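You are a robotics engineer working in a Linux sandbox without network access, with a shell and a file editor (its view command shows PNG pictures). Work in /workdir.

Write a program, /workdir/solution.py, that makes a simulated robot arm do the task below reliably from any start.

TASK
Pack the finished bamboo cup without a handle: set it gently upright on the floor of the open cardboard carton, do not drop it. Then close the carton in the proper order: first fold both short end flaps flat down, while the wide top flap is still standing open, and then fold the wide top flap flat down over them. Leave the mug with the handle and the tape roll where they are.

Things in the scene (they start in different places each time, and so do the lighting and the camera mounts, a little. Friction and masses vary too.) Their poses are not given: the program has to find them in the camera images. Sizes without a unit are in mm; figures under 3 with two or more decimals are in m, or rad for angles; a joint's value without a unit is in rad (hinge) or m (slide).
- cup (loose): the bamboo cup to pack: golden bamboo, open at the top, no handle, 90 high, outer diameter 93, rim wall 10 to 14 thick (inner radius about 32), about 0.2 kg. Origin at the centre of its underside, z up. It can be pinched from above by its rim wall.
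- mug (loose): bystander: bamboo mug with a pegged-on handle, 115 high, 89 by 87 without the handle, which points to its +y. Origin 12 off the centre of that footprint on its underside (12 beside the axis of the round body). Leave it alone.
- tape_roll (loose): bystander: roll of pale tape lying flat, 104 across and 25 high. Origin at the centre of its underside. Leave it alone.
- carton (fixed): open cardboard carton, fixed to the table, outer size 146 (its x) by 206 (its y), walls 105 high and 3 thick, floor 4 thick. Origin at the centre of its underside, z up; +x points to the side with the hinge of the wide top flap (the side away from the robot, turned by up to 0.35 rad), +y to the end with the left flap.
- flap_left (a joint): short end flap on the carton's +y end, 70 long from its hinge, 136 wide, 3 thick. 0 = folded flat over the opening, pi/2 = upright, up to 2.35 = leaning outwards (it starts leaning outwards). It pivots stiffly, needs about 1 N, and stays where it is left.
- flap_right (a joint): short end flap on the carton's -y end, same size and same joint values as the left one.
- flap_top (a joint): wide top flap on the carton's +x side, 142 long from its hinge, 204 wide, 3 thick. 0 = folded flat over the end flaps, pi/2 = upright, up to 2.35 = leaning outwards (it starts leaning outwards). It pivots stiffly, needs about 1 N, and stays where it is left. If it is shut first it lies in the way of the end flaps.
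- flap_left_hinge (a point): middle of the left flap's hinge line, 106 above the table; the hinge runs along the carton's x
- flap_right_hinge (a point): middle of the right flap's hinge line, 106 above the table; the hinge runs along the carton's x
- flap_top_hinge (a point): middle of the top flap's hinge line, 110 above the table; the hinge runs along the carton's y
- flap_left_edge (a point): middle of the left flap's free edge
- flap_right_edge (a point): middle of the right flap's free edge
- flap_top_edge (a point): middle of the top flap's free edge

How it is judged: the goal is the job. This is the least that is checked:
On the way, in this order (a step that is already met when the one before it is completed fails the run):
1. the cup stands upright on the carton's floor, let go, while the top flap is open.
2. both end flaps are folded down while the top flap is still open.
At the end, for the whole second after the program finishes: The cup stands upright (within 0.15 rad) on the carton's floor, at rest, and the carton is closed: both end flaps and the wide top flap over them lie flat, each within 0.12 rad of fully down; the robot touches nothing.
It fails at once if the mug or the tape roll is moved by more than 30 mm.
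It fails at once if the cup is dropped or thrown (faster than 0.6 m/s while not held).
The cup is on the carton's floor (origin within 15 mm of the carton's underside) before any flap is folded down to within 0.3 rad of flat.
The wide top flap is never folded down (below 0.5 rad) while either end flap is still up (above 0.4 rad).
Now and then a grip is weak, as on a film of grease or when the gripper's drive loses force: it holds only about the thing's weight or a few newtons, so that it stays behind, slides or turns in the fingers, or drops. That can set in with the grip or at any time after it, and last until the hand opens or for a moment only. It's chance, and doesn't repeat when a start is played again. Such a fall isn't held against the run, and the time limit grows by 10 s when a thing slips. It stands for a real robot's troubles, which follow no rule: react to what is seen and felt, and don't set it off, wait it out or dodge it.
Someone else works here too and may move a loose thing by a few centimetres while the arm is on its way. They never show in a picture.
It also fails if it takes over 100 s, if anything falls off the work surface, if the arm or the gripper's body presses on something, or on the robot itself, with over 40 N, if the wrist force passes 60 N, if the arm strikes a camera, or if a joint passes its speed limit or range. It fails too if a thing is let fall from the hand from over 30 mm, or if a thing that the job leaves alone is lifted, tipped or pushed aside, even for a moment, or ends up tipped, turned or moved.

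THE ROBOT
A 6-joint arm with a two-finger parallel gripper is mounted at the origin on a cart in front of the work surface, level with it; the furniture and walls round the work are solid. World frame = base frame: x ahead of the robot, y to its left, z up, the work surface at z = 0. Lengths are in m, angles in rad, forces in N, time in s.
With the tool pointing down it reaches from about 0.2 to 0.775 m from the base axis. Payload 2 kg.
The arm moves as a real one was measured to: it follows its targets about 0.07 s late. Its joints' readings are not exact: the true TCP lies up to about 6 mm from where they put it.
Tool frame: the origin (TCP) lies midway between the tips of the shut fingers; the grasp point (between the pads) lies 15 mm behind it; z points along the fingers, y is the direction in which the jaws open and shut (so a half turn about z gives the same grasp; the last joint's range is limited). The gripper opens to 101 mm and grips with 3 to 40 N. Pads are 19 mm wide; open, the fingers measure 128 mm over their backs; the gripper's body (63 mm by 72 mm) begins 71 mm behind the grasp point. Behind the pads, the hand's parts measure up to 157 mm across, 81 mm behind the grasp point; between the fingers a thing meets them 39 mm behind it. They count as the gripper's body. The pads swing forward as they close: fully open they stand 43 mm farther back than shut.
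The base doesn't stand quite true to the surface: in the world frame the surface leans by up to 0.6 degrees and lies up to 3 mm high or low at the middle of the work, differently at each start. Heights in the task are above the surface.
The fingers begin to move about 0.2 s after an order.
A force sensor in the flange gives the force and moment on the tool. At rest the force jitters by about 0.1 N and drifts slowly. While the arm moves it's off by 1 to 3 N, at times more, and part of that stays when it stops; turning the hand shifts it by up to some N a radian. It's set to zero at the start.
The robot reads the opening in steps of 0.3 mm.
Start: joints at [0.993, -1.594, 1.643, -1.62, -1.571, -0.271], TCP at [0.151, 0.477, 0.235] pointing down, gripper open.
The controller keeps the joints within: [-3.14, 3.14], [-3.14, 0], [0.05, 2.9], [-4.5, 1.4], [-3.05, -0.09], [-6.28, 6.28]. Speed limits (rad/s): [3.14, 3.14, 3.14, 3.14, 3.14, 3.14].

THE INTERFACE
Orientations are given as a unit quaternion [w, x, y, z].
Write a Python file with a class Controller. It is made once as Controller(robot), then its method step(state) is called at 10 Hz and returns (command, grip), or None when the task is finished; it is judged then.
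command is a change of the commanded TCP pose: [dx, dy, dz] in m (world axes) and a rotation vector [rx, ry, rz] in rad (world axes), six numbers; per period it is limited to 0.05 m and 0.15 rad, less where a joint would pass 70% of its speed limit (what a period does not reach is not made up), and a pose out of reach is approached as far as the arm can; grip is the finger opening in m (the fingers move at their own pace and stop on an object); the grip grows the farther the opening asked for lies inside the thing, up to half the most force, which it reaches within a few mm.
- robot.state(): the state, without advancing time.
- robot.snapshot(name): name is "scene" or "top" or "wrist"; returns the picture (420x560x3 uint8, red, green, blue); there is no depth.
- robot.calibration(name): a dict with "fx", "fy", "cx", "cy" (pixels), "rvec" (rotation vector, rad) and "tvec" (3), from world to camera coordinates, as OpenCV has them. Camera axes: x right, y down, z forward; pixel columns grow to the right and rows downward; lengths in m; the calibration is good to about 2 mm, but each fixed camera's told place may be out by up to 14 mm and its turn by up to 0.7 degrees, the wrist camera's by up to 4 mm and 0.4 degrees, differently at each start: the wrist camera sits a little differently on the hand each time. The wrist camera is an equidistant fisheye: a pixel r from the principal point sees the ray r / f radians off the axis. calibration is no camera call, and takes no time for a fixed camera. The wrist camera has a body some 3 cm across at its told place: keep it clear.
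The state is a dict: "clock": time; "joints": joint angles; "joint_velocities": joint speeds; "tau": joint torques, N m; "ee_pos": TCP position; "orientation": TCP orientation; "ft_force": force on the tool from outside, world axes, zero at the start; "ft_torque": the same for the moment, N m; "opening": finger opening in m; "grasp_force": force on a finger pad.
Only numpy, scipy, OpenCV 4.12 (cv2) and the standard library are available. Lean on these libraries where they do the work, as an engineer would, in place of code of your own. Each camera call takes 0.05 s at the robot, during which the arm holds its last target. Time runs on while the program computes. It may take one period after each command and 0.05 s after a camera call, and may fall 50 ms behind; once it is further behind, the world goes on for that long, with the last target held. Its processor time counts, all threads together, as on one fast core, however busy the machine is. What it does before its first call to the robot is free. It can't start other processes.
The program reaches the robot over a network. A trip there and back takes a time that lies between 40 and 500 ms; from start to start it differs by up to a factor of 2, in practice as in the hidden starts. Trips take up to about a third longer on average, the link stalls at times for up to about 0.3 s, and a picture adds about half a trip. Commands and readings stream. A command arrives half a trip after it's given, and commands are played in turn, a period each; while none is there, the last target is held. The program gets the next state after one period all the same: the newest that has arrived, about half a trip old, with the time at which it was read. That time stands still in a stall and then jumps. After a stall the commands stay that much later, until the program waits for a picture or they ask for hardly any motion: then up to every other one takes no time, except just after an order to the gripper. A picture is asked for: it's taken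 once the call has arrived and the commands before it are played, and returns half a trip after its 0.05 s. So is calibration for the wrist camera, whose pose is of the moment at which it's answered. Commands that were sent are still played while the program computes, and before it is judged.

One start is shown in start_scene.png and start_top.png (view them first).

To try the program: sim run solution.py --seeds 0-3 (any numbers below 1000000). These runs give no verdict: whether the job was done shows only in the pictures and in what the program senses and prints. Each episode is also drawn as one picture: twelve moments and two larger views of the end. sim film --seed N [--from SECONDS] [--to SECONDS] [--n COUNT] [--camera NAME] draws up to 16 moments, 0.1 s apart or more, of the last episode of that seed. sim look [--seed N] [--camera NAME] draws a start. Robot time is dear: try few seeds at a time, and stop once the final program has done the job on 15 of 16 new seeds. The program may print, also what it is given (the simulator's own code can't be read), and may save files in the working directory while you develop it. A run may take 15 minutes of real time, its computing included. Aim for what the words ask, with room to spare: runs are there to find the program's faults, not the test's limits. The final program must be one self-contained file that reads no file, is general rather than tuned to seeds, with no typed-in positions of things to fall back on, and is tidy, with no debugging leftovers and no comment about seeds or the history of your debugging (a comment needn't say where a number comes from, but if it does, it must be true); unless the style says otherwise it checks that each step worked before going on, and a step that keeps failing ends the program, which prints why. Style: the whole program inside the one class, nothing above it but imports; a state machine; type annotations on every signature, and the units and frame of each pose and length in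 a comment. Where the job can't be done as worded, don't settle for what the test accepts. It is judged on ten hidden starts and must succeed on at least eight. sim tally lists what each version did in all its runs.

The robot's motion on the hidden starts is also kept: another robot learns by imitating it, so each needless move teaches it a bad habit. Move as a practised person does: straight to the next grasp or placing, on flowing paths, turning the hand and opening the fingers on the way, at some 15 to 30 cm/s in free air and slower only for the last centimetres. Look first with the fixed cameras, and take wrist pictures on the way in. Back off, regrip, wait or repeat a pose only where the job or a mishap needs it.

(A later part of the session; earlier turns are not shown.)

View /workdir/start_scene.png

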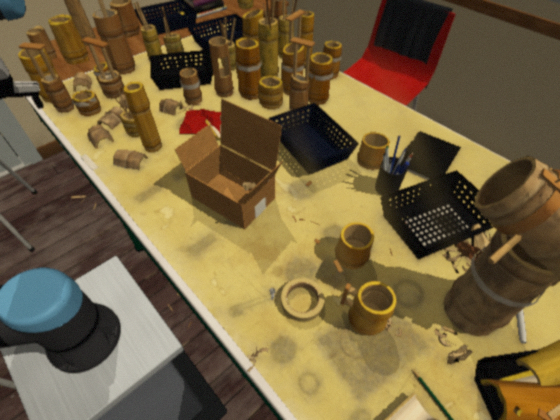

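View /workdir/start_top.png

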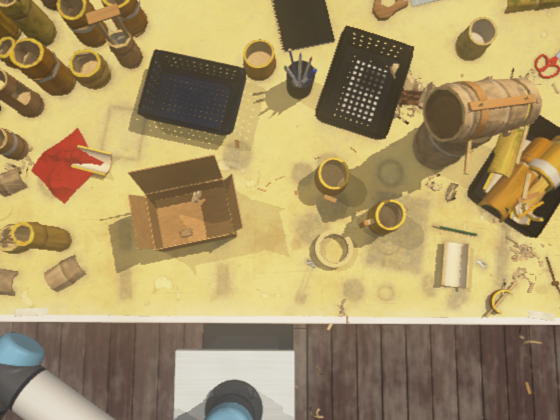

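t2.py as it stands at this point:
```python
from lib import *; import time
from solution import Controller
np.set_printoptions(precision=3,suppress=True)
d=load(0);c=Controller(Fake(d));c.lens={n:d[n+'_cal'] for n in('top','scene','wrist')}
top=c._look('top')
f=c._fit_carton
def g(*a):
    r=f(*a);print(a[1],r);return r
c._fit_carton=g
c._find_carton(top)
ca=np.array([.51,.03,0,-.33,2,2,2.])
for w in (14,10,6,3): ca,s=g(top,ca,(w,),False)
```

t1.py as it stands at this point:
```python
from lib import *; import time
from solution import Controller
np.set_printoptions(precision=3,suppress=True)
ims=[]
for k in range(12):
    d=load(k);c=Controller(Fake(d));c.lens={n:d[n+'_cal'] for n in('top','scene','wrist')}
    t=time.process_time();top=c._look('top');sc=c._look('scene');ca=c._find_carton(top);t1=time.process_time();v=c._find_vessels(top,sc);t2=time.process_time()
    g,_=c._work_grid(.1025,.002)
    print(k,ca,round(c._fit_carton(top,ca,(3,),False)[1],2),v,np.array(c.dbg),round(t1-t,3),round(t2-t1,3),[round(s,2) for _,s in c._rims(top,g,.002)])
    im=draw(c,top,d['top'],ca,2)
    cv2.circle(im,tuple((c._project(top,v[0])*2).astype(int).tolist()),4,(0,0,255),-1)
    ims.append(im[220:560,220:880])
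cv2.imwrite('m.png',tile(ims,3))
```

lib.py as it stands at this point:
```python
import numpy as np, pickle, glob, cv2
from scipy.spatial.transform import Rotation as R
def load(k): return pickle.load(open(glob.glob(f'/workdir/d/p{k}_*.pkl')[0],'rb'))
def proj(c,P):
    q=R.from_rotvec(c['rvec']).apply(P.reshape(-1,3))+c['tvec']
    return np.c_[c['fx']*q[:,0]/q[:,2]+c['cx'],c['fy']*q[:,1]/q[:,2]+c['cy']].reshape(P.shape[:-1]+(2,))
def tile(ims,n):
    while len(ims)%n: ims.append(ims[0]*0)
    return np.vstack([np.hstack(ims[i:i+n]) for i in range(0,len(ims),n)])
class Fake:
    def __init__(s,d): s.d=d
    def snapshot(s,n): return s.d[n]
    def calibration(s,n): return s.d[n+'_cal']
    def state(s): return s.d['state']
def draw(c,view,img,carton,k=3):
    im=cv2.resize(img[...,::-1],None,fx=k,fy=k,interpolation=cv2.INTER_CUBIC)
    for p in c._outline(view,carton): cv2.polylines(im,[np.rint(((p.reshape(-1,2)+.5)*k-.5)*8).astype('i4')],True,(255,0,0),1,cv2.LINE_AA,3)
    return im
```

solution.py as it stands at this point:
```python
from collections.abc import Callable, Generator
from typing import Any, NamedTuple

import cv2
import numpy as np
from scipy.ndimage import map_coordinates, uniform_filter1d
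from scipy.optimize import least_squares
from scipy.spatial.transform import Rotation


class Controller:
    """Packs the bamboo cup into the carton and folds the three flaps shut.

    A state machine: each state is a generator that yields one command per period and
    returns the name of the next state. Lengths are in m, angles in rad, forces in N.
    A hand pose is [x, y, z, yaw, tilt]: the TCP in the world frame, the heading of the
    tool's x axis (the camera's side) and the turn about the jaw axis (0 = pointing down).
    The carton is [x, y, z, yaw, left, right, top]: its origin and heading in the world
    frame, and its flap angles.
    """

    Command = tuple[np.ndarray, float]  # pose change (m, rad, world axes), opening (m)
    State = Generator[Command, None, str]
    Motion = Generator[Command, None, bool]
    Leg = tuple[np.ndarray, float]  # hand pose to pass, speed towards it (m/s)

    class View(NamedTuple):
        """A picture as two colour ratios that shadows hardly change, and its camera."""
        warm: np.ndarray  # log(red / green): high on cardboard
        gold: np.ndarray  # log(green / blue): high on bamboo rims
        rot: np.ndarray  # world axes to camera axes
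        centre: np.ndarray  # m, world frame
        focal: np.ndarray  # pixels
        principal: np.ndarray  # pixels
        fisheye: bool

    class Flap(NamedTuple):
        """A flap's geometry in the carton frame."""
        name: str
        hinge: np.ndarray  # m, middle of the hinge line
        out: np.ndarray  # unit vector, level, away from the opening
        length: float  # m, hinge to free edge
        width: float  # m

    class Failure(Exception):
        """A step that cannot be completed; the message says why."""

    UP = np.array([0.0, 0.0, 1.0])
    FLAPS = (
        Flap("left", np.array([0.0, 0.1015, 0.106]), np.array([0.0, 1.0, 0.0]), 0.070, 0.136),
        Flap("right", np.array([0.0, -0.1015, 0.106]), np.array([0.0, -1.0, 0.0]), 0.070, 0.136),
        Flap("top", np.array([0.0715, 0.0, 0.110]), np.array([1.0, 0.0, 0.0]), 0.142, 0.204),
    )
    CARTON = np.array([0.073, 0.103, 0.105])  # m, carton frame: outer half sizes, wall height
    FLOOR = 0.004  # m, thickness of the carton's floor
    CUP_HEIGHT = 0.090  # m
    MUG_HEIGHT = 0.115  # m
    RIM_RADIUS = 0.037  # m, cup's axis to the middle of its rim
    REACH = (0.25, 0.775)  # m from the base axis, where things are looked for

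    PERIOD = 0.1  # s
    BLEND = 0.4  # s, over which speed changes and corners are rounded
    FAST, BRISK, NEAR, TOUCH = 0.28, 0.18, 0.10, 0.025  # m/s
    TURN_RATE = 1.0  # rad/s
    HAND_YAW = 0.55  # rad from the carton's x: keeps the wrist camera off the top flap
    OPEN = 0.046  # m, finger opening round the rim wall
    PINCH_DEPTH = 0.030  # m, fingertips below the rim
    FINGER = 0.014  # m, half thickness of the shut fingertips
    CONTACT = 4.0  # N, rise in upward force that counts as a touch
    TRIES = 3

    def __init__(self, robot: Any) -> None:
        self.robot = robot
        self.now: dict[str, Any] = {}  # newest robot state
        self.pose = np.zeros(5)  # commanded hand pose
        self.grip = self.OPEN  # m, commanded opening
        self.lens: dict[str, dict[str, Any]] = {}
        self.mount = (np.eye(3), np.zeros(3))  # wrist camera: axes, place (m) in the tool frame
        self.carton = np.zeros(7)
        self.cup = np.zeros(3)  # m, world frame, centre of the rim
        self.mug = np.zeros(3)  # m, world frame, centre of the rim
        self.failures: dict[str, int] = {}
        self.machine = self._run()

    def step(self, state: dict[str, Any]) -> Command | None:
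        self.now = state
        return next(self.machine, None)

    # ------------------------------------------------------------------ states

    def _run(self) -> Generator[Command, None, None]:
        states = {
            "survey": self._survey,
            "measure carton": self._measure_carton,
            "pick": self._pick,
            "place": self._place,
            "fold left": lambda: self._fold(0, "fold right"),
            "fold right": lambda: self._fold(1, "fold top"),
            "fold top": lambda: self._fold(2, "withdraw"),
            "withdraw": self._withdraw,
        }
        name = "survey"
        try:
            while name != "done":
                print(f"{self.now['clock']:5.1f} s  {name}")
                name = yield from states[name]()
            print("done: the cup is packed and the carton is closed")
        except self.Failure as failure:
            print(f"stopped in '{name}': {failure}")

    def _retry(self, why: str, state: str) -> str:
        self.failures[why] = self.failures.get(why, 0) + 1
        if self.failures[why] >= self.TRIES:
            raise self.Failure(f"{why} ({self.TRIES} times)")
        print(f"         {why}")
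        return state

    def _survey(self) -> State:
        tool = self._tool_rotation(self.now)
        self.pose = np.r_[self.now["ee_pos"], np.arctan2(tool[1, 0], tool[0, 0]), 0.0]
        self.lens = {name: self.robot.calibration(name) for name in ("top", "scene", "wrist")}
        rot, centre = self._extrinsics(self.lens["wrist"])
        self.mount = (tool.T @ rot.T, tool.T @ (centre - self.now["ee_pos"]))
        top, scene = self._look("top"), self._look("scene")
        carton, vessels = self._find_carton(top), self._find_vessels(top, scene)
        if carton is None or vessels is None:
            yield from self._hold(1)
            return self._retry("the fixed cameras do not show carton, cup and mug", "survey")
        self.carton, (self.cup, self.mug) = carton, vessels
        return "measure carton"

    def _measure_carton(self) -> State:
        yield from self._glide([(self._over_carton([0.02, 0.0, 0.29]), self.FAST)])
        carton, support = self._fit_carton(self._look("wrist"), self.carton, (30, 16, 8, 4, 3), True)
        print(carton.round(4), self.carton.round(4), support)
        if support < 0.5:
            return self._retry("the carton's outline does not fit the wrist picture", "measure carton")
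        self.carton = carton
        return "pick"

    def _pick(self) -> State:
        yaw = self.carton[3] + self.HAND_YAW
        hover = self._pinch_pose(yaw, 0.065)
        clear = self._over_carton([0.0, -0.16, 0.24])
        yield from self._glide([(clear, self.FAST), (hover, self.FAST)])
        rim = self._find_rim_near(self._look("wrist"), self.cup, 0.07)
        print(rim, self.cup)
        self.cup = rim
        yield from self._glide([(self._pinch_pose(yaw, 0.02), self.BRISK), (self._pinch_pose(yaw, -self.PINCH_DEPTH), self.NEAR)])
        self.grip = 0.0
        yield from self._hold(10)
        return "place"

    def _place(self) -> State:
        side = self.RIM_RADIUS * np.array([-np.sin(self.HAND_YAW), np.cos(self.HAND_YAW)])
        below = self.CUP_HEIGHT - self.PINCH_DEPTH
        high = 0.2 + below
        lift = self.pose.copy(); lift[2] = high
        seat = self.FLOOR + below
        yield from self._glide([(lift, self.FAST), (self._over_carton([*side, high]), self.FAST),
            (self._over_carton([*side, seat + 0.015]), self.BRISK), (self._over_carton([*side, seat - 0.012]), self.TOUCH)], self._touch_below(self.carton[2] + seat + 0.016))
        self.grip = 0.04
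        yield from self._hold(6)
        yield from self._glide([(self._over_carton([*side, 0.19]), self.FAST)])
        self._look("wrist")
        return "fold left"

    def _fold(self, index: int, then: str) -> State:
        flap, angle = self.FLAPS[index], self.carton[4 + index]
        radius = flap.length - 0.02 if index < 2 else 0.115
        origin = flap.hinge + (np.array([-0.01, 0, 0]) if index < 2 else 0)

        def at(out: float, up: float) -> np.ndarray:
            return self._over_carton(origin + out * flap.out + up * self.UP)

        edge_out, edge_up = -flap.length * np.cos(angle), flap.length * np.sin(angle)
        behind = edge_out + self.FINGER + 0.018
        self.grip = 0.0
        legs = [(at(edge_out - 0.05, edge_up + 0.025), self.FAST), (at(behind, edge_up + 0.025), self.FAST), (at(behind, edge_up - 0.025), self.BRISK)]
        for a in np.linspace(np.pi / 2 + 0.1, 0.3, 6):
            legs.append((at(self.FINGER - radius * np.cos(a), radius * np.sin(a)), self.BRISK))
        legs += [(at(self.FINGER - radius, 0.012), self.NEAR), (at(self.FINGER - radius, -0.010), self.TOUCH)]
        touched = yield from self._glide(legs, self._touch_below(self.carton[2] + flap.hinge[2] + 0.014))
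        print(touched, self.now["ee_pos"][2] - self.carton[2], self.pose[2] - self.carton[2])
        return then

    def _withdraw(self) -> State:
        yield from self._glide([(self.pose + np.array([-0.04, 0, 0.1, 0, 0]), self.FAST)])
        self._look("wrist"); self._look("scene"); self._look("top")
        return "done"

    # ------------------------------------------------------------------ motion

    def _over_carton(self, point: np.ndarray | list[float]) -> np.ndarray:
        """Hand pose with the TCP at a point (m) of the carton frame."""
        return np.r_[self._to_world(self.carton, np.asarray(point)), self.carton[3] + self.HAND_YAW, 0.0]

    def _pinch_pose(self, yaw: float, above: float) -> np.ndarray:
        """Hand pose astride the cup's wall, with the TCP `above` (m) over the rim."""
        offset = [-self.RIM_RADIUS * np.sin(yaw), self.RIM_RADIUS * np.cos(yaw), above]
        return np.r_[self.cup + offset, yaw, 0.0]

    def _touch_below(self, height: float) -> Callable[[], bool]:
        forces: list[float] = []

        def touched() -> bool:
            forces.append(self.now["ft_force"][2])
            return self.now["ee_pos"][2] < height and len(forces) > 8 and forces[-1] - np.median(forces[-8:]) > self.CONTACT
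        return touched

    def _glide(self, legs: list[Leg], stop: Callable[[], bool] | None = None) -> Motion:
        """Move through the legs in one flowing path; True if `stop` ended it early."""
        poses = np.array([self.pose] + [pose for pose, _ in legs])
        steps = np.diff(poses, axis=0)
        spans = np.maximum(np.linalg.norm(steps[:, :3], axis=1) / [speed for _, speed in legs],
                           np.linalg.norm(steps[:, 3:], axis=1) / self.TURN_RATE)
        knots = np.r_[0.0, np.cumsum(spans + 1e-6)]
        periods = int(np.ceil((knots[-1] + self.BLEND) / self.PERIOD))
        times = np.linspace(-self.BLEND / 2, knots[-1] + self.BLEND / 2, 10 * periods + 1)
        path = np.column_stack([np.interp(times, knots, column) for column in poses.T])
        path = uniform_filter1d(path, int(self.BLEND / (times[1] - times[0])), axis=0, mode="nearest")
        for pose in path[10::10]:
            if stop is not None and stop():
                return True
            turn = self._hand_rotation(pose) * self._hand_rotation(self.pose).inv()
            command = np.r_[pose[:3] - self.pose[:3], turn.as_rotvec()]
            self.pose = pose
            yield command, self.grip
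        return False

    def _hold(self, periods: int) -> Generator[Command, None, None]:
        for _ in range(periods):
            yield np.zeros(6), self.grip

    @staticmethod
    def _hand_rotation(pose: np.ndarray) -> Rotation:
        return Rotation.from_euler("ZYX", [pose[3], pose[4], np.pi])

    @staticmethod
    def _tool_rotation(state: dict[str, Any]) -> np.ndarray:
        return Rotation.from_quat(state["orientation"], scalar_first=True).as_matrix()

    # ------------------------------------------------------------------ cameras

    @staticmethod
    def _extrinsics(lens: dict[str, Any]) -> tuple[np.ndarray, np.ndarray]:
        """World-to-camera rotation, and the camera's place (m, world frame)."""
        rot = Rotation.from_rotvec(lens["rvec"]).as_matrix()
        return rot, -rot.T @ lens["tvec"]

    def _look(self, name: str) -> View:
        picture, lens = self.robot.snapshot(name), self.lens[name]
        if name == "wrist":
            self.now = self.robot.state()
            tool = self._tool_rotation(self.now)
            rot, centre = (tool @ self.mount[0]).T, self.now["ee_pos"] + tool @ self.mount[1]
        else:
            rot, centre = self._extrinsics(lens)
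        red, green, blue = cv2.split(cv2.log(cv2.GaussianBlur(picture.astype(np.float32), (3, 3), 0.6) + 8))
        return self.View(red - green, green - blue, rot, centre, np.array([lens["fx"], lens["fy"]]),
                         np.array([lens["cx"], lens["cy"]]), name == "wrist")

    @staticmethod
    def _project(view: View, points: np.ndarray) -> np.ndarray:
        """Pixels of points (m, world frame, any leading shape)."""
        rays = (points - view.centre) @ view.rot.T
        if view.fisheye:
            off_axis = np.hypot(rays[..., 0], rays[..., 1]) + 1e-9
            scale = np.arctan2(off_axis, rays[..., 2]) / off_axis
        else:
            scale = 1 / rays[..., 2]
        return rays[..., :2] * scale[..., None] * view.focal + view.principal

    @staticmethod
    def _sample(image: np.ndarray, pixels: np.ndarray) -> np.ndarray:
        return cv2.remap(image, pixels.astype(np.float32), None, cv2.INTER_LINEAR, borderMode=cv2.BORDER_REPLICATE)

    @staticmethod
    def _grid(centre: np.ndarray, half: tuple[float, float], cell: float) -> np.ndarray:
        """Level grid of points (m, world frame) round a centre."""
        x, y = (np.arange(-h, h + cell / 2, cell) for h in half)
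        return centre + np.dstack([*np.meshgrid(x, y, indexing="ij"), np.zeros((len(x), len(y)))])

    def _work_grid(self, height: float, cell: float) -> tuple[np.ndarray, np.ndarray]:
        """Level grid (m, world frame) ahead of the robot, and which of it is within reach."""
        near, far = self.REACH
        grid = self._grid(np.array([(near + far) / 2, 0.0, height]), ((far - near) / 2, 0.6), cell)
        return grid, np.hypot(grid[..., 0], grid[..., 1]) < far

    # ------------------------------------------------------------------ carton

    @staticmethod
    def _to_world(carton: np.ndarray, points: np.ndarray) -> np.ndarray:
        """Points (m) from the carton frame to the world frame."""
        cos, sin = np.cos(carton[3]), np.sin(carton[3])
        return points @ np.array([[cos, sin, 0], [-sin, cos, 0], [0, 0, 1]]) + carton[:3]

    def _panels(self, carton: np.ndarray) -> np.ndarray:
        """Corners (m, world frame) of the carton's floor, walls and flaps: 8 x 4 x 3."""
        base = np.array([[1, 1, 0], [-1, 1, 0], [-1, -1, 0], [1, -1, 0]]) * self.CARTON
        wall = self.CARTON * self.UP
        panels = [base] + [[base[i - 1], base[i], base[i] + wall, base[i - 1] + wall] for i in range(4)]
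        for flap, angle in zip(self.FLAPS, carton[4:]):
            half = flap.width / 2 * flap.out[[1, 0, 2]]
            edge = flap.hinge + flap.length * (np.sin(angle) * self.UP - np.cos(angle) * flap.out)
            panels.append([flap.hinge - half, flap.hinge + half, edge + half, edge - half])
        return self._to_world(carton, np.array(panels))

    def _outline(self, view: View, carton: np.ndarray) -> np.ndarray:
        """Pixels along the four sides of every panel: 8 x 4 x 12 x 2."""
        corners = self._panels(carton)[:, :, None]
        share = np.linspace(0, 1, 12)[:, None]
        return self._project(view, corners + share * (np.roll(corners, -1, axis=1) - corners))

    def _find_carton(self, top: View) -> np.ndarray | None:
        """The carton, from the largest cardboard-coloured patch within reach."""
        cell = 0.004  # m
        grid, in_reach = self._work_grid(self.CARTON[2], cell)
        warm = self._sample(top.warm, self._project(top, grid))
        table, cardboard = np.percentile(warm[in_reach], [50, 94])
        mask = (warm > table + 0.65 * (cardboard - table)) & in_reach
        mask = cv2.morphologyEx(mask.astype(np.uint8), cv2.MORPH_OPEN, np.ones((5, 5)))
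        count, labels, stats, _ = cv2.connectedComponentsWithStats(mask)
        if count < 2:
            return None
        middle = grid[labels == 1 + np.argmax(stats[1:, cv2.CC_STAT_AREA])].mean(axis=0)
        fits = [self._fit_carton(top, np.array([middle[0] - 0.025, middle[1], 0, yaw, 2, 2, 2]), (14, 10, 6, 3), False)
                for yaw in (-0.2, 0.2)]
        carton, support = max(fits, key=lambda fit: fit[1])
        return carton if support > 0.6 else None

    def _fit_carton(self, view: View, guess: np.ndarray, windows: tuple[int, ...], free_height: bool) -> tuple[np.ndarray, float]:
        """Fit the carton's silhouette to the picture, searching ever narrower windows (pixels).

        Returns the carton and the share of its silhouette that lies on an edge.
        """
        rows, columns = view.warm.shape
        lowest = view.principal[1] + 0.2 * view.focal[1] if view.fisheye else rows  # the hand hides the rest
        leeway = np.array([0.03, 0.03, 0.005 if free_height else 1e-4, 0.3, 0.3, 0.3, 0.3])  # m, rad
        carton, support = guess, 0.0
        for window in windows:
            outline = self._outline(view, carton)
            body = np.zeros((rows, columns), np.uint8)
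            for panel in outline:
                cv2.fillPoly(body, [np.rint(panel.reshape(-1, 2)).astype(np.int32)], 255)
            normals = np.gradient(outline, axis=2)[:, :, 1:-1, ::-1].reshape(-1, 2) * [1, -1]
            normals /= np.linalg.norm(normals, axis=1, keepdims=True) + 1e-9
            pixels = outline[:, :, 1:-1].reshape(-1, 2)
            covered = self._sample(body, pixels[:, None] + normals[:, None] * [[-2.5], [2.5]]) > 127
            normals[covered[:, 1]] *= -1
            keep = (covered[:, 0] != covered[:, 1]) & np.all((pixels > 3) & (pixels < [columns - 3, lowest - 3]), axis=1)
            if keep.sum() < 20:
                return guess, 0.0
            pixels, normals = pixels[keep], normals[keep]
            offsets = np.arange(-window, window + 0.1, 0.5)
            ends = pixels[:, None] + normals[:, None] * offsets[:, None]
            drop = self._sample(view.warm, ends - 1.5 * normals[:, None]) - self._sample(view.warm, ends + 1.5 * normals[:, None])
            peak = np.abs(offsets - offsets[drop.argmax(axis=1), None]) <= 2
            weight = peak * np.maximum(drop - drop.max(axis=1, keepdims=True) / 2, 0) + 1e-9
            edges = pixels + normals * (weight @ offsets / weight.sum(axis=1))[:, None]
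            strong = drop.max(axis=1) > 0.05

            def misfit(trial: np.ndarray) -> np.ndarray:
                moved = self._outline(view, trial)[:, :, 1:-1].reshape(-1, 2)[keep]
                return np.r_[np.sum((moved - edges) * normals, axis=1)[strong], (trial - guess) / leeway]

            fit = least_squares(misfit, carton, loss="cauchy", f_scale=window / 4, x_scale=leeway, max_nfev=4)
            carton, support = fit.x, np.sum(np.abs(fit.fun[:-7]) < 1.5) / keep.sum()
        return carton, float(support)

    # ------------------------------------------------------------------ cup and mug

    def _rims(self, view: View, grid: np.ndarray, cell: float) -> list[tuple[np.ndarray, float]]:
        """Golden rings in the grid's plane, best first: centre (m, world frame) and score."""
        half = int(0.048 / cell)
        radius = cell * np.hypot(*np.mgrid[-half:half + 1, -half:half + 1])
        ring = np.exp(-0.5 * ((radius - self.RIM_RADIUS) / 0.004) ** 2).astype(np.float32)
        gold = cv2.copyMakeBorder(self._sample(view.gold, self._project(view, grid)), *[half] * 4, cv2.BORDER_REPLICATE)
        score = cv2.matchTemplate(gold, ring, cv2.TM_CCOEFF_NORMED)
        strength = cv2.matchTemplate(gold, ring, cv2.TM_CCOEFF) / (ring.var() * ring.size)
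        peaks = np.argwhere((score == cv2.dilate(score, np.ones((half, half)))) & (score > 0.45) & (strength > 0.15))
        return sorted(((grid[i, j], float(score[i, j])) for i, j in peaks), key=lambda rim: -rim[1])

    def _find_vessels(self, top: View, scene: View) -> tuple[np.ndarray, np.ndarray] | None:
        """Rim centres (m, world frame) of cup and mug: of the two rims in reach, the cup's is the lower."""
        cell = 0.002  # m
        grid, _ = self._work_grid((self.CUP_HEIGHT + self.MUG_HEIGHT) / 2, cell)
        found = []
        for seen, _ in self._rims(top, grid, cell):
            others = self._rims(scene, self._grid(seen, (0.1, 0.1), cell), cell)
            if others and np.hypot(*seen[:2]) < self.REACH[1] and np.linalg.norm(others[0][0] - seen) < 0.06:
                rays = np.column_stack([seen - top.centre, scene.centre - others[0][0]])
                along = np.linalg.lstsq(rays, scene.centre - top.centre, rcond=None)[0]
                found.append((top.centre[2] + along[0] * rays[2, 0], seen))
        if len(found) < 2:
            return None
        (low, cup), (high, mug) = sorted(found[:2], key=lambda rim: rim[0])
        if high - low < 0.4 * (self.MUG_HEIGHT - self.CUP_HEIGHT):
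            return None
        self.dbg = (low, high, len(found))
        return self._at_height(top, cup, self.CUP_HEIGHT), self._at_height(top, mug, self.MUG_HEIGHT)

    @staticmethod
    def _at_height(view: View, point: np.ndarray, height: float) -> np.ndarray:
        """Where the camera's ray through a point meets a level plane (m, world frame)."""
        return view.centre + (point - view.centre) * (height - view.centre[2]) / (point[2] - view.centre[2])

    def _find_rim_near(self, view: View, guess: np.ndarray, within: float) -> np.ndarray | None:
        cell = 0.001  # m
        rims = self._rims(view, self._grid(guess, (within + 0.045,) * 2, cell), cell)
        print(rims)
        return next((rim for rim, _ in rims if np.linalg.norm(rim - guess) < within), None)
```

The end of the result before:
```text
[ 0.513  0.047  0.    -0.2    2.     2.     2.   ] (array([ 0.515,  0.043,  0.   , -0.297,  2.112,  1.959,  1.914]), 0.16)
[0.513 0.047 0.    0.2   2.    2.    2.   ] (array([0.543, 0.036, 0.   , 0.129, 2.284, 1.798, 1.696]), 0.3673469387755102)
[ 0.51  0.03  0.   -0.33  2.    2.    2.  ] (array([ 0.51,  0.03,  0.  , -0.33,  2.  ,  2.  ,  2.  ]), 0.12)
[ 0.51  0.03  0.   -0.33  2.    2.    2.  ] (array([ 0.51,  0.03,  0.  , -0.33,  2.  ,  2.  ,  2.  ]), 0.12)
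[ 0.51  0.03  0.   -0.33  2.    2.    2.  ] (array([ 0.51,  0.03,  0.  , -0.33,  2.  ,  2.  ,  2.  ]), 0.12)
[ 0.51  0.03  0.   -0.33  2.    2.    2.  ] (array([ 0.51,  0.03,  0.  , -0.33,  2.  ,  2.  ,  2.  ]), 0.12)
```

```bash
cd /workdir; python3 - <<'E'
s=open('solution.py').read()
s=s.replace("""            def misfit(trial: np.ndarray) -> np.ndarray:
""","""            def misfit(change: np.ndarray) -> np.ndarray:
                trial = carton + change * leeway
""").replace("""least_squares(misfit, carton, loss="cauchy", f_scale=window / 4, x_scale=leeway, max_nfev=4)
            carton, support = fit.x,""","""least_squares(misfit, np.zeros(7), loss="soft_l1", f_scale=window / 6, max_nfev=6, ftol=1e-2)
            carton, support = carton + fit.x * leeway,""")
open('solution.py','w').write(s)
E
python3 t2.py; python3 t1.py
```

```text
[ 0.513  0.047  0.    -0.2    2.     2.     2.   ] (array([ 0.509,  0.045,  0.   , -0.341,  2.123,  1.948,  1.854]), 0.8734177215189873)
[0.513 0.047 0.    0.2   2.    2.    2.   ] (array([0.539, 0.037, 0.   , 0.088, 2.203, 1.86 , 1.642]), 0.36486486486486486)
[ 0.51  0.03  0.   -0.33  2.    2.    2.  ] (array([ 0.51 ,  0.042,  0.   , -0.315,  2.193,  1.899,  1.839]), 0.68)
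[ 0.51   0.042  0.    -0.315  2.193  1.899  1.839] (array([ 0.509,  0.043,  0.   , -0.329,  2.179,  1.913,  1.847]), 0.88)
[ 0.509  0.043  0.    -0.329  2.179  1.913  1.847] (array([ 0.509,  0.043,  0.   , -0.331,  2.161,  1.922,  1.847]), 0.8598726114649682)
[ 0.509  0.043  0.    -0.331  2.161  1.922  1.847] (array([ 0.509,  0.044,  0.   , -0.336,  2.144,  1.933,  1.85 ]), 0.8407643312101911)
0 [ 0.509  0.045  0.    -0.341  2.123  1.948  1.854] 0.89 (array([ 0.606, -0.233,  0.09 ]), array([ 0.457, -0.223,  0.115])) [0.084 0.108 2.   ] 0.144 0.391 [0.87, 0.82]
1 [ 0.483  0.13  -0.     0.317  1.91   1.914  1.934] 0.97 (array([ 0.423, -0.233,  0.09 ]), array([ 0.485, -0.379,  0.115])) [0.071 0.104 2.   ] 0.281 0.191 [0.87, 0.83]
2 [ 0.482  0.052 -0.    -0.281  2.215  2.007  1.784] 0.95 (array([ 0.6  , -0.241,  0.09 ]), array([ 0.497, -0.383,  0.115])) [0.079 0.102 2.   ] 0.118 0.345 [0.81, 0.8]
3 [ 0.456  0.032 -0.     0.061  2.151  2.153  1.802] 1.0 (array([ 0.497, -0.407,  0.09 ]), array([ 0.609, -0.288,  0.115])) [0.1   0.123 2.   ] 0.097 0.03 [0.81, 0.8]
4 [ 0.516  0.076 -0.    -0.313  2.189  1.902  1.906] 0.89 (array([ 0.433, -0.248,  0.09 ]), array([ 0.481, -0.391,  0.115])) [0.088 0.119 2.   ] 0.1 0.336 [0.88, 0.78]
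5 [ 0.515  0.1   -0.    -0.173  1.982  2.154  1.734] 0.94 (array([ 0.576, -0.229,  0.09 ]), array([ 0.407, -0.251,  0.115])) [0.088 0.107 2.   ] 0.061 0.235 [0.89, 0.87]
6 [ 0.493  0.049 -0.    -0.077  1.93   2.255  1.852] 0.95 (array([ 0.608, -0.27 ,  0.09 ]), array([ 0.491, -0.379,  0.115])) [0.115 0.142 2.   ] 0.09 0.138 [0.88, 0.87]
7 [ 0.502  0.107 -0.    -0.181  2.146  2.288  1.773] 0.94 (array([ 0.493, -0.401,  0.09 ]), array([ 0.601, -0.252,  0.115])) [0.074 0.105 2.   ] 0.099 0.1 [0.88, 0.84]
8 [ 0.479  0.112 -0.     0.204  2.123  2.505  1.901] 0.89 (array([ 0.582, -0.258,  0.09 ]), array([ 0.475, -0.419,  0.115])) [0.105 0.131 2.   ] 0.104 0.24 [0.82, 0.8]
9 [ 0.536  0.055 -0.     0.185  2.147  1.948  1.93 ] 1.0 (array([ 0.461, -0.227,  0.09 ]), array([ 0.59 , -0.237,  0.115])) [0.072 0.098 2.   ] 0.106 0.222 [0.87, 0.84]
10 [ 0.527  0.045 -0.    -0.252  1.878  2.263  1.805] 0.99 (array([ 0.594, -0.227,  0.09 ]), array([ 0.491, -0.387,  0.115])) [0.104 0.123 2.   ] 0.092 0.145 [0.88, 0.81]
11 [ 0.443  0.069 -0.    -0.326  2.19   2.083  1.998] 0.98 (array([ 0.49 , -0.407,  0.09 ]), array([ 0.409, -0.242,  0.115])) [0.081 0.103 2.   ] 0.092 0.15 [0.89, 0.8]
```

View /workdir/m.png

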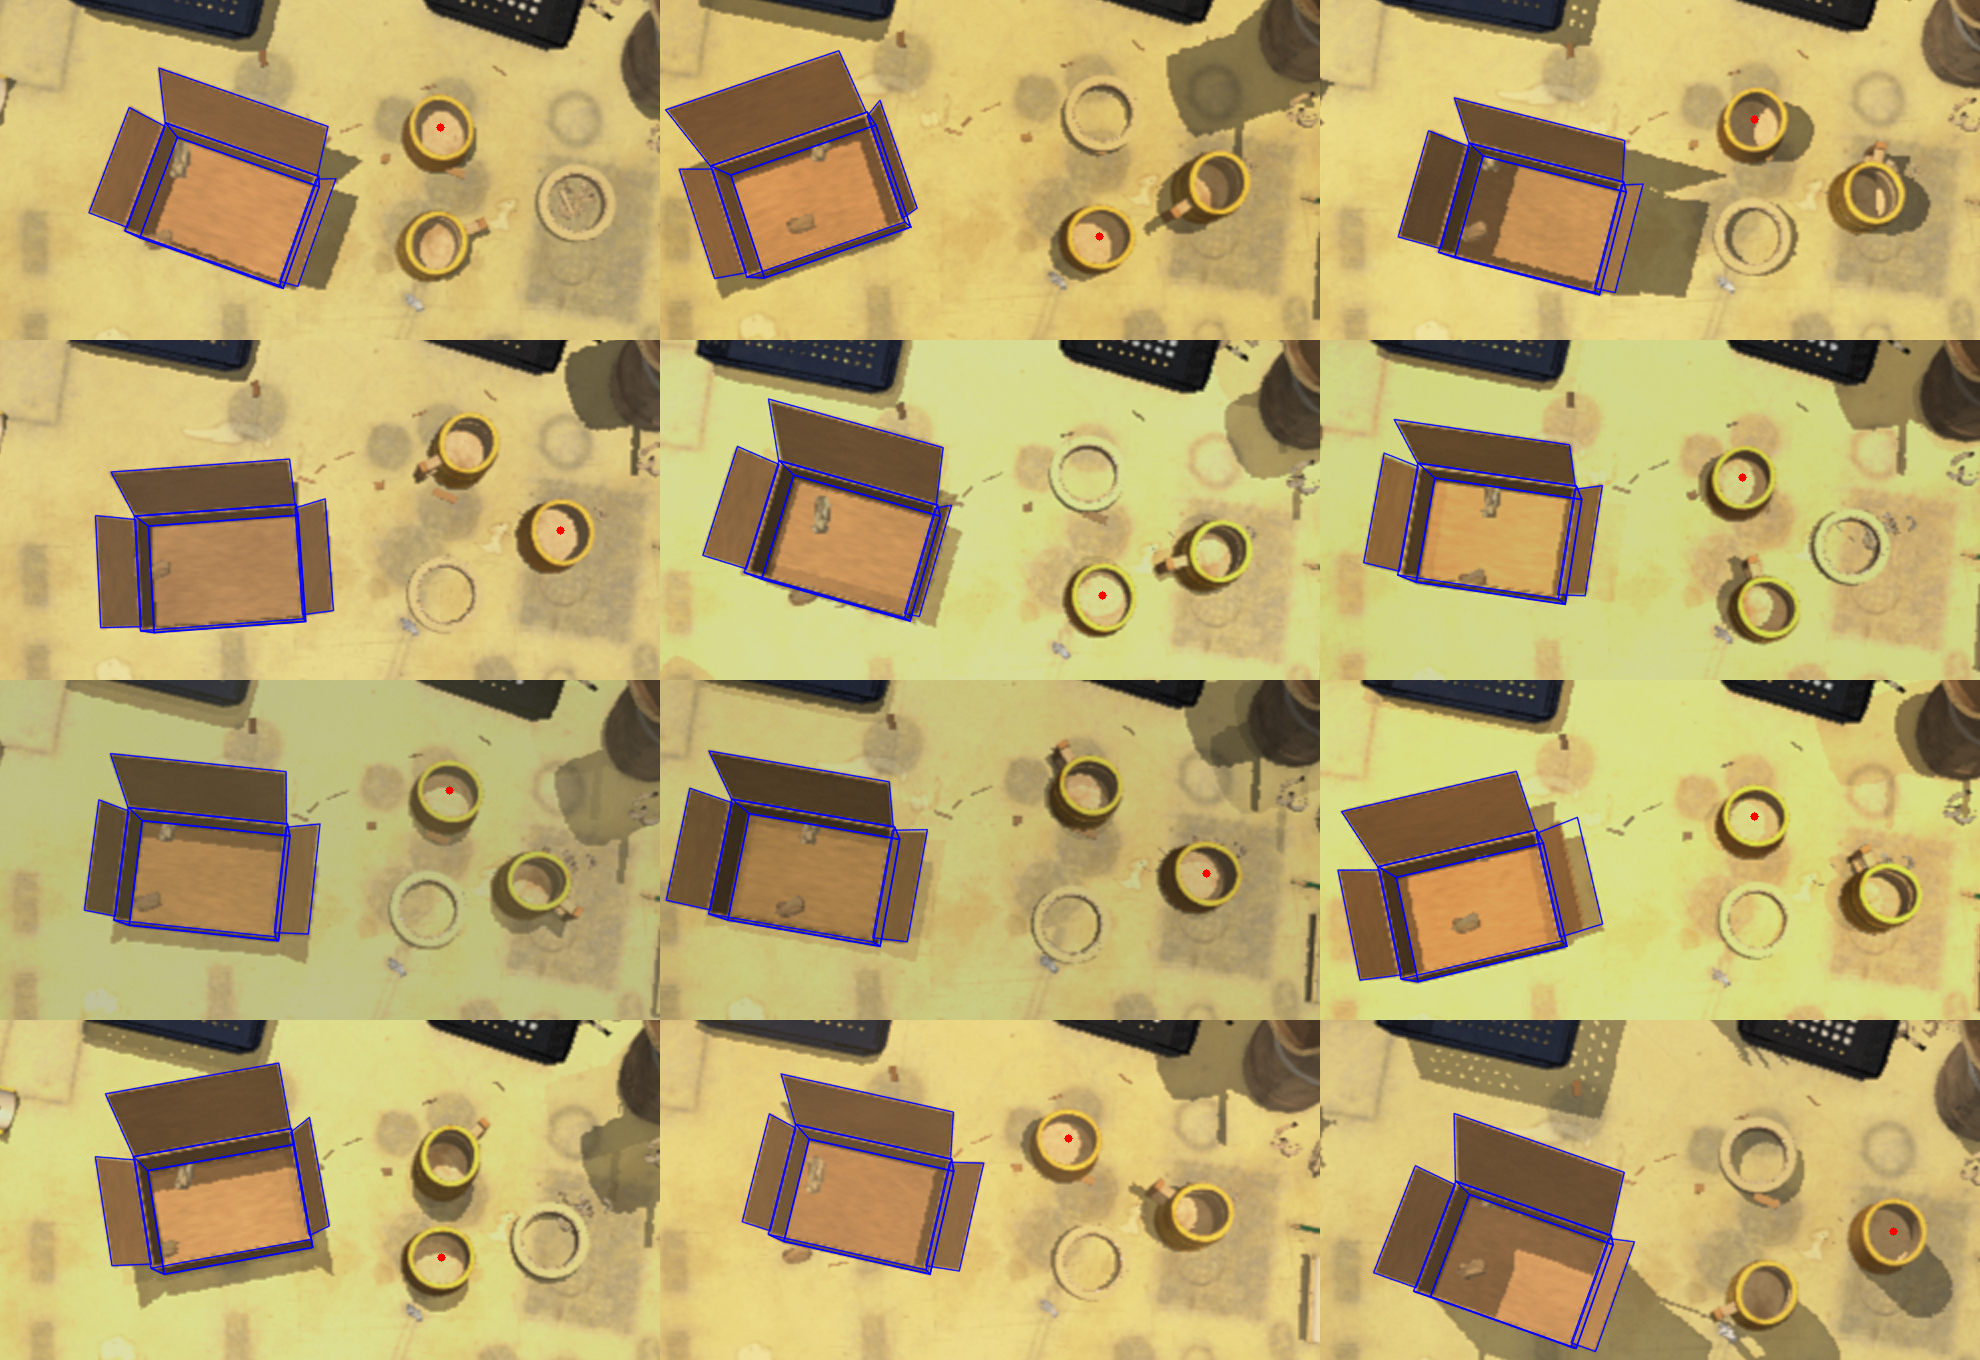

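```bash
cd /workdir; python3 - <<'E'
s=open('solution.py').read()
s=s.replace("""            drop = self._sample(view.warm, ends - 1.5 * normals[:, None]) - self._sample(view.warm, ends + 1.5 * normals[:, None])
""","""            cardboard = np.median(view.warm[body > 0])
            warm = np.clip(view.warm, cardboard - 0.18, cardboard)
            drop = self._sample(warm, ends - 1.5 * normals[:, None]) - self._sample(warm, ends + 1.5 * normals[:, None])
""").replace("        self.robot = robot\n","        cv2.setNumThreads(1)\n        self.robot = robot\n")
open('solution.py','w').write(s)
E
python3 t1.py | cut -c1-200
cat > wrap.py <<'E'


import pickle, os, time
_Base = Controller
class _Spy:
    def __init__(s, r, log): s.r, s.log = r, log
    def state(s): return s.r.state()
    def calibration(s, n):
        c = s.r.calibration(n); s.log['cal'].setdefault(n, c); return c
    def snapshot(s, n):
        p = s.r.snapshot(n); s.log['pics'].append((n, p, s.r.state(), s.c.carton.copy(), s.c.cup.copy())); return p
class Controller(_Base):
    def __init__(s, robot):
        s.log = dict(cal={}, pics=[], steps=[])
        spy = _Spy(robot, s.log); spy.c = s
        super().__init__(spy)
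    def step(s, st):
        out = super().step(st)
        s.log['steps'].append((st, s.pose.copy(), s.grip))
        if out is None:
            s.log['carton'] = s.carton
            pickle.dump(s.log, open('/workdir/d/last.pkl', 'wb'))
        return out
E
cat > go.sh <<'E'
#!/bin/bash
cd /workdir; cat solution.py wrap.py $EXTRA > dev.py
for s in "$@"; do rm -f d/last.pkl; sim run dev.py --seeds $s-$s --film; mv d/last.pkl d/r$s.pkl; done
E
cat > tr.py <<'E'
import pickle,sys,numpy as np
np.set_printoptions(precision=3,suppress=True,linewidth=200)
L=pickle.load(open(f'/workdir/d/r{sys.argv[1]}.pkl','rb'))
a,b=(float(sys.argv[2]),float(sys.argv[3])) if len(sys.argv)>2 else (0,999)
for st,p,g in L['steps']:
    if a<=st['clock']<=b: print('%5.2f'%st['clock'],'cmd %6.1f %6.1f %5.1f'%tuple(p[:3]*1e3),'ee %6.1f %6.1f %5.1f'%tuple(st['ee_pos']*1e3),'F %5.1f %5.1f %5.1f'%tuple(st['ft_force']),'M %5.2f %5.2f %5.2f'%tuple(st['ft_torque']),'g %2.0f o %4.1f gf %4.1f'%(g*1e3,st['opening']*1e3,st['grasp_force']))
E
chmod +x go.sh; ./go.sh 0; python3 tr.py 0
```

```text
0 [ 0.509  0.044 -0.    -0.337  2.143  1.931  1.847] 0.86 (array([ 0.606, -0.233,  0.09 ]), array([ 0.457, -0.223,  0.115])) [0.084 0.108 2.   ] 0.174 0.05 [0.87, 0.82]
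1 [ 0.483  0.131 -0.     0.315  1.902  1.917  1.931] 0.99 (array([ 0.423, -0.233,  0.09 ]), array([ 0.485, -0.379,  0.115])) [0.071 0.104 2.   ] 0.149 0.038 [0.87, 0.83]
2 [ 0.482  0.051 -0.    -0.281  2.215  2.012  1.783] 0.96 (array([ 0.6  , -0.241,  0.09 ]), array([ 0.497, -0.383,  0.115])) [0.079 0.102 2.   ] 0.076 0.042 [0.81, 0.8]
3 [ 0.456  0.032 -0.     0.06   2.147  2.158  1.803] 1.0 (array([ 0.497, -0.407,  0.09 ]), array([ 0.609, -0.288,  0.115])) [0.1   0.123 2.   ] 0.095 0.025 [0.81, 0.8]
4 [ 0.517  0.066 -0.    -0.279  2.42   1.762  1.871] 0.78 (array([ 0.433, -0.248,  0.09 ]), array([ 0.481, -0.391,  0.115])) [0.088 0.119 2.   ] 0.073 0.027 [0.88, 0.78]
5 [ 0.516  0.1   -0.    -0.175  1.978  2.152  1.726] 0.83 (array([ 0.576, -0.229,  0.09 ]), array([ 0.407, -0.251,  0.115])) [0.088 0.107 2.   ] 0.094 0.035 [0.89, 0.87]
6 [ 0.493  0.051 -0.    -0.088  1.908  2.29   1.854] 0.97 (array([ 0.608, -0.27 ,  0.09 ]), array([ 0.491, -0.379,  0.115])) [0.115 0.142 2.   ] 0.132 0.034 [0.88, 0.87]
7 [ 0.502  0.108 -0.    -0.183  2.129  2.304  1.772] 0.94 (array([ 0.493, -0.401,  0.09 ]), array([ 0.601, -0.252,  0.115])) [0.074 0.105 2.   ] 0.116 0.035 [0.88, 0.84]
8 [ 0.48   0.111 -0.     0.196  2.128  2.089  1.886] 0.89 (array([ 0.582, -0.258,  0.09 ]), array([ 0.475, -0.419,  0.115])) [0.105 0.131 2.   ] 0.116 0.229 [0.82, 0.8]
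9 [ 0.536  0.055 -0.     0.184  2.139  1.934  1.928] 1.0 (array([ 0.461, -0.227,  0.09 ]), array([ 0.59 , -0.237,  0.115])) [0.072 0.098 2.   ] 0.107 0.276 [0.87, 0.84]
10 [ 0.526  0.045 -0.    -0.251  1.88   2.261  1.806] 0.98 (array([ 0.594, -0.227,  0.09 ]), array([ 0.491, -0.387,  0.115])) [0.104 0.123 2.   ] 0.114 0.272 [0.88, 0.81]
11 [ 0.443  0.07  -0.    -0.327  2.186  2.091  1.998] 0.98 (array([ 0.49 , -0.407,  0.09 ]), array([ 0.409, -0.242,  0.115])) [0.081 0.103 2.   ] 0.107 0.167 [0.89, 0.8]
seed 0: stopped at 9.12 s: the force at the wrist passed 60 N (9.12 s, 0.26 s of it while the program computed)
  peaks (forces smoothed over 0.04 s; joint_speed as a share of its limit): {'wrist_N': 62.13, 'joint_speed': 0.22}
  printed:
      0.0 s  survey
      0.0 s  measure carton
    [ 0.4992  0.0411  0.0021 -0.3742  2.0993  1.9631  1.8594] [ 0.5094  0.0441 -0.     -0.3371  2.144   1.9297  1.8471] 0.9310344827586207
      3.2 s  pick
    [(array([ 0.60034622, -0.2364049 ,  0.09      ]), 0.5332674980163574)]
    [ 0.60034622 -0.2364049   0.09      ] [ 0.60634622 -0.2334049   0.09      ]
      7.5 s  place
seed 0 drawn, picture: /workdir/pics/film_13_0.png
1 run
mv: cannot stat 'd/last.pkl': No such file or directory
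Traceback (most recent call last):
  File "/workdir/tr.py", line 3, in <module>
    L=pickle.load(open(f'/workdir/d/r{sys.argv[1]}.pkl','rb'))
                  ~~~~^^^^^^^^^^^^^^^^^^^^^^^^^^^^^^^^^^^^^^^
FileNotFoundError: [Errno 2] No such file or directory: '/workdir/d/r0.pkl'
```

View /workdir/pics/film_13_0.png

```bash
cd /workdir; sim film --seed 0 --from 5 --to 9.1 --n 12 --camera wrist
```

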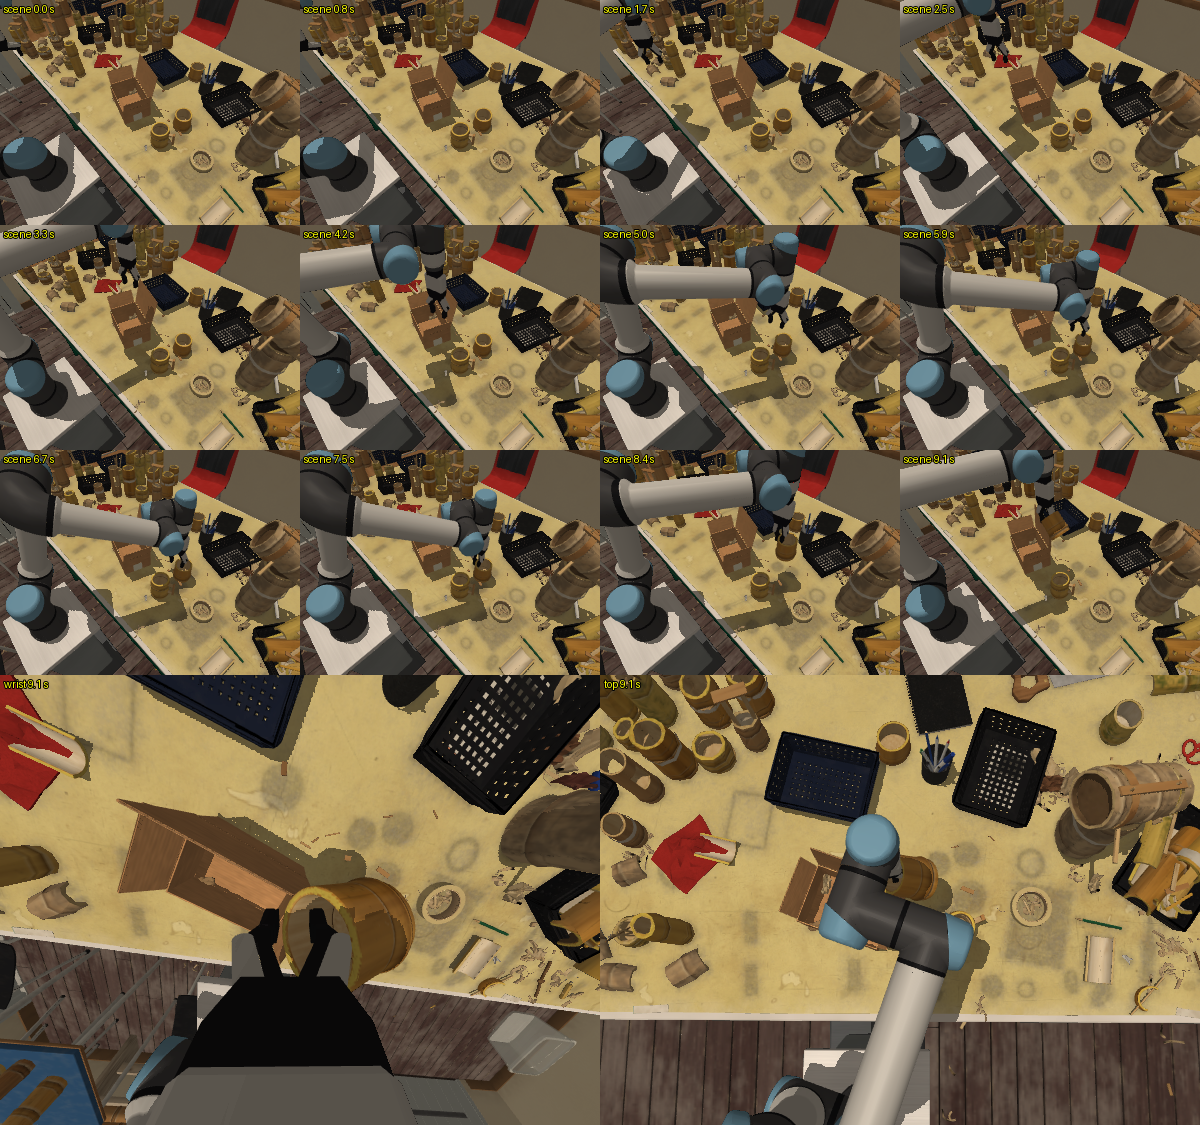

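```text
picture: /workdir/pics/part_0_0.png
```

View /workdir/pics/part_0_0.png

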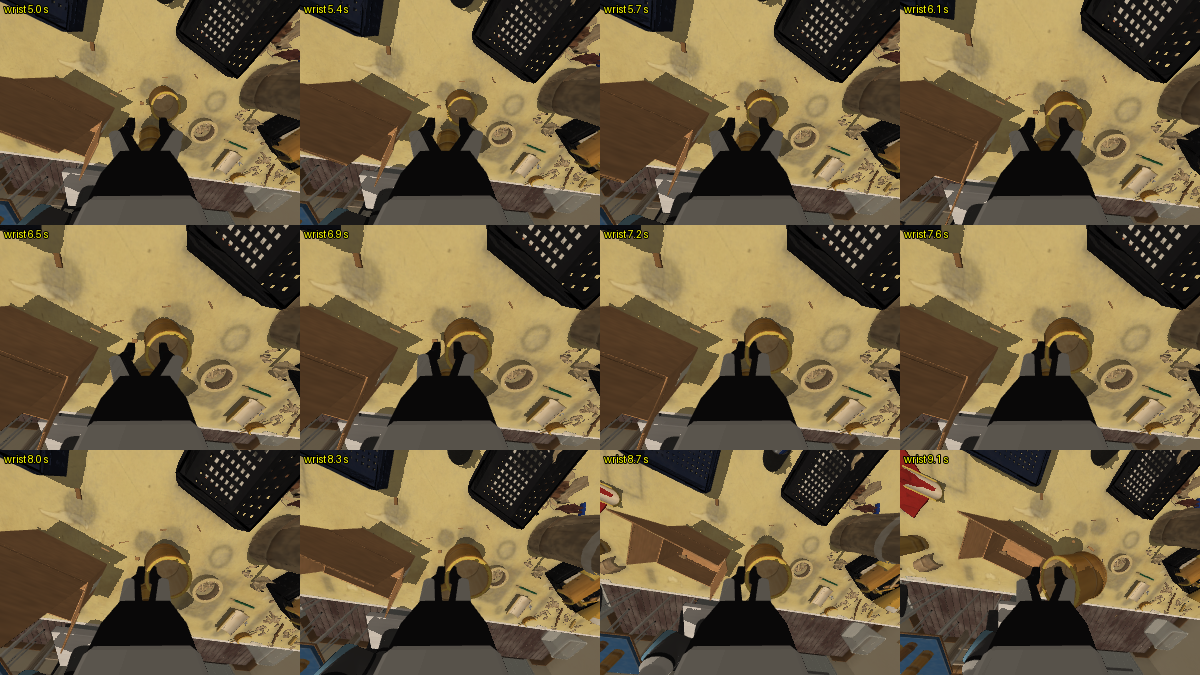

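```bash
cd /workdir; python3 - <<'E'
s=open('solution.py').read()
s=s.replace("""[(lift, self.FAST), (self._over""","""[(lift, self.FAST), (self._over_carton([side[0] - 0.005, side[1] - 0.15, high]), self.FAST), (self._over""")
open('solution.py','w').write(s)
E
cat > wrap.py <<'E'


import pickle, os, time
_Base = Controller
class _Spy:
    def __init__(s, r): s.r = r; s.f = open('/workdir/d/last.pkl', 'wb')
    def put(s, k, v): pickle.dump((k, v), s.f); s.f.flush()
    def state(s): return s.r.state()
    def calibration(s, n):
        c = s.r.calibration(n); s.put('cal', (n, c)); return c
    def snapshot(s, n):
        p = s.r.snapshot(n); s.put('pics', (n, p, s.r.state(), s.c.carton.copy(), s.c.cup.copy())); return p
class Controller(_Base):
    def __init__(s, robot):
        s.spy = _Spy(robot); s.spy.c = s
        super().__init__(s.spy)
    def step(s, st):
        out = super().step(st)
        s.spy.put('steps', (st, s.pose.copy(), s.grip))
        return out
E
cat >> lib.py <<'E'
def run(k):
    L=dict(cal=[],pics=[],steps=[]);f=open(f'/workdir/d/r{k}.pkl','rb')
    while True:
        try: a,b=pickle.load(f)
        except Exception: break
        L[a].append(b)
    L['cal']=dict(L['cal'][::-1]);return L
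def views(k):
    from solution import Controller
    L=run(k);c=Controller(None);c.lens=L['cal'];st=L['steps'][0][0]
    tool=c._tool_rotation(st);rot,cen=c._extrinsics(c.lens['wrist']);c.mount=(tool.T@rot.T,tool.T@(cen-st['ee_pos']))
    out=[]
    for n,p,s,ca,cup in L['pics']:
        c.robot=Fake({n:p,'state':s});out.append((n,c._look(n),p,s,ca,cup))
    return c,out
E
sed -i 's/^L=.*/from lib import run; L=run(sys.argv[1])/' tr.py; ./go.sh 0; python3 tr.py 0 5
```

```text
seed 0: stopped at 15.92 s: the force at the wrist passed 60 N (15.92 s, 0.16 s of it while the program computed)
  peaks (forces smoothed over 0.04 s; joint_speed as a share of its limit): {'wrist_N': 60.65, 'joint_speed': 0.23}
  printed:
      0.0 s  survey
      0.0 s  measure carton
    [ 0.4992  0.0411  0.0022 -0.3742  2.0988  1.9634  1.8594] [ 0.5094  0.0441 -0.     -0.3371  2.144   1.9297  1.8471] 0.9310344827586207
      3.1 s  pick
    [(array([ 0.60034622, -0.2364049 ,  0.09      ]), 0.5345736742019653)]
    [ 0.60034622 -0.2364049   0.09      ] [ 0.60634622 -0.2334049   0.09      ]
      7.4 s  place
     13.5 s  fold left
    True 0.10768154860480471 0.1033799332993289
     15.8 s  fold right
seed 0 drawn, picture: /workdir/pics/film_14_0.png
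1 run
Traceback (most recent call last):
  File "/workdir/tr.py", line 4, in <module>
    a,b=(float(sys.argv[2]),float(sys.argv[3])) if len(sys.argv)>2 else (0,999)
                                  ~~~~~~~~^^^
IndexError: list index out of range
```

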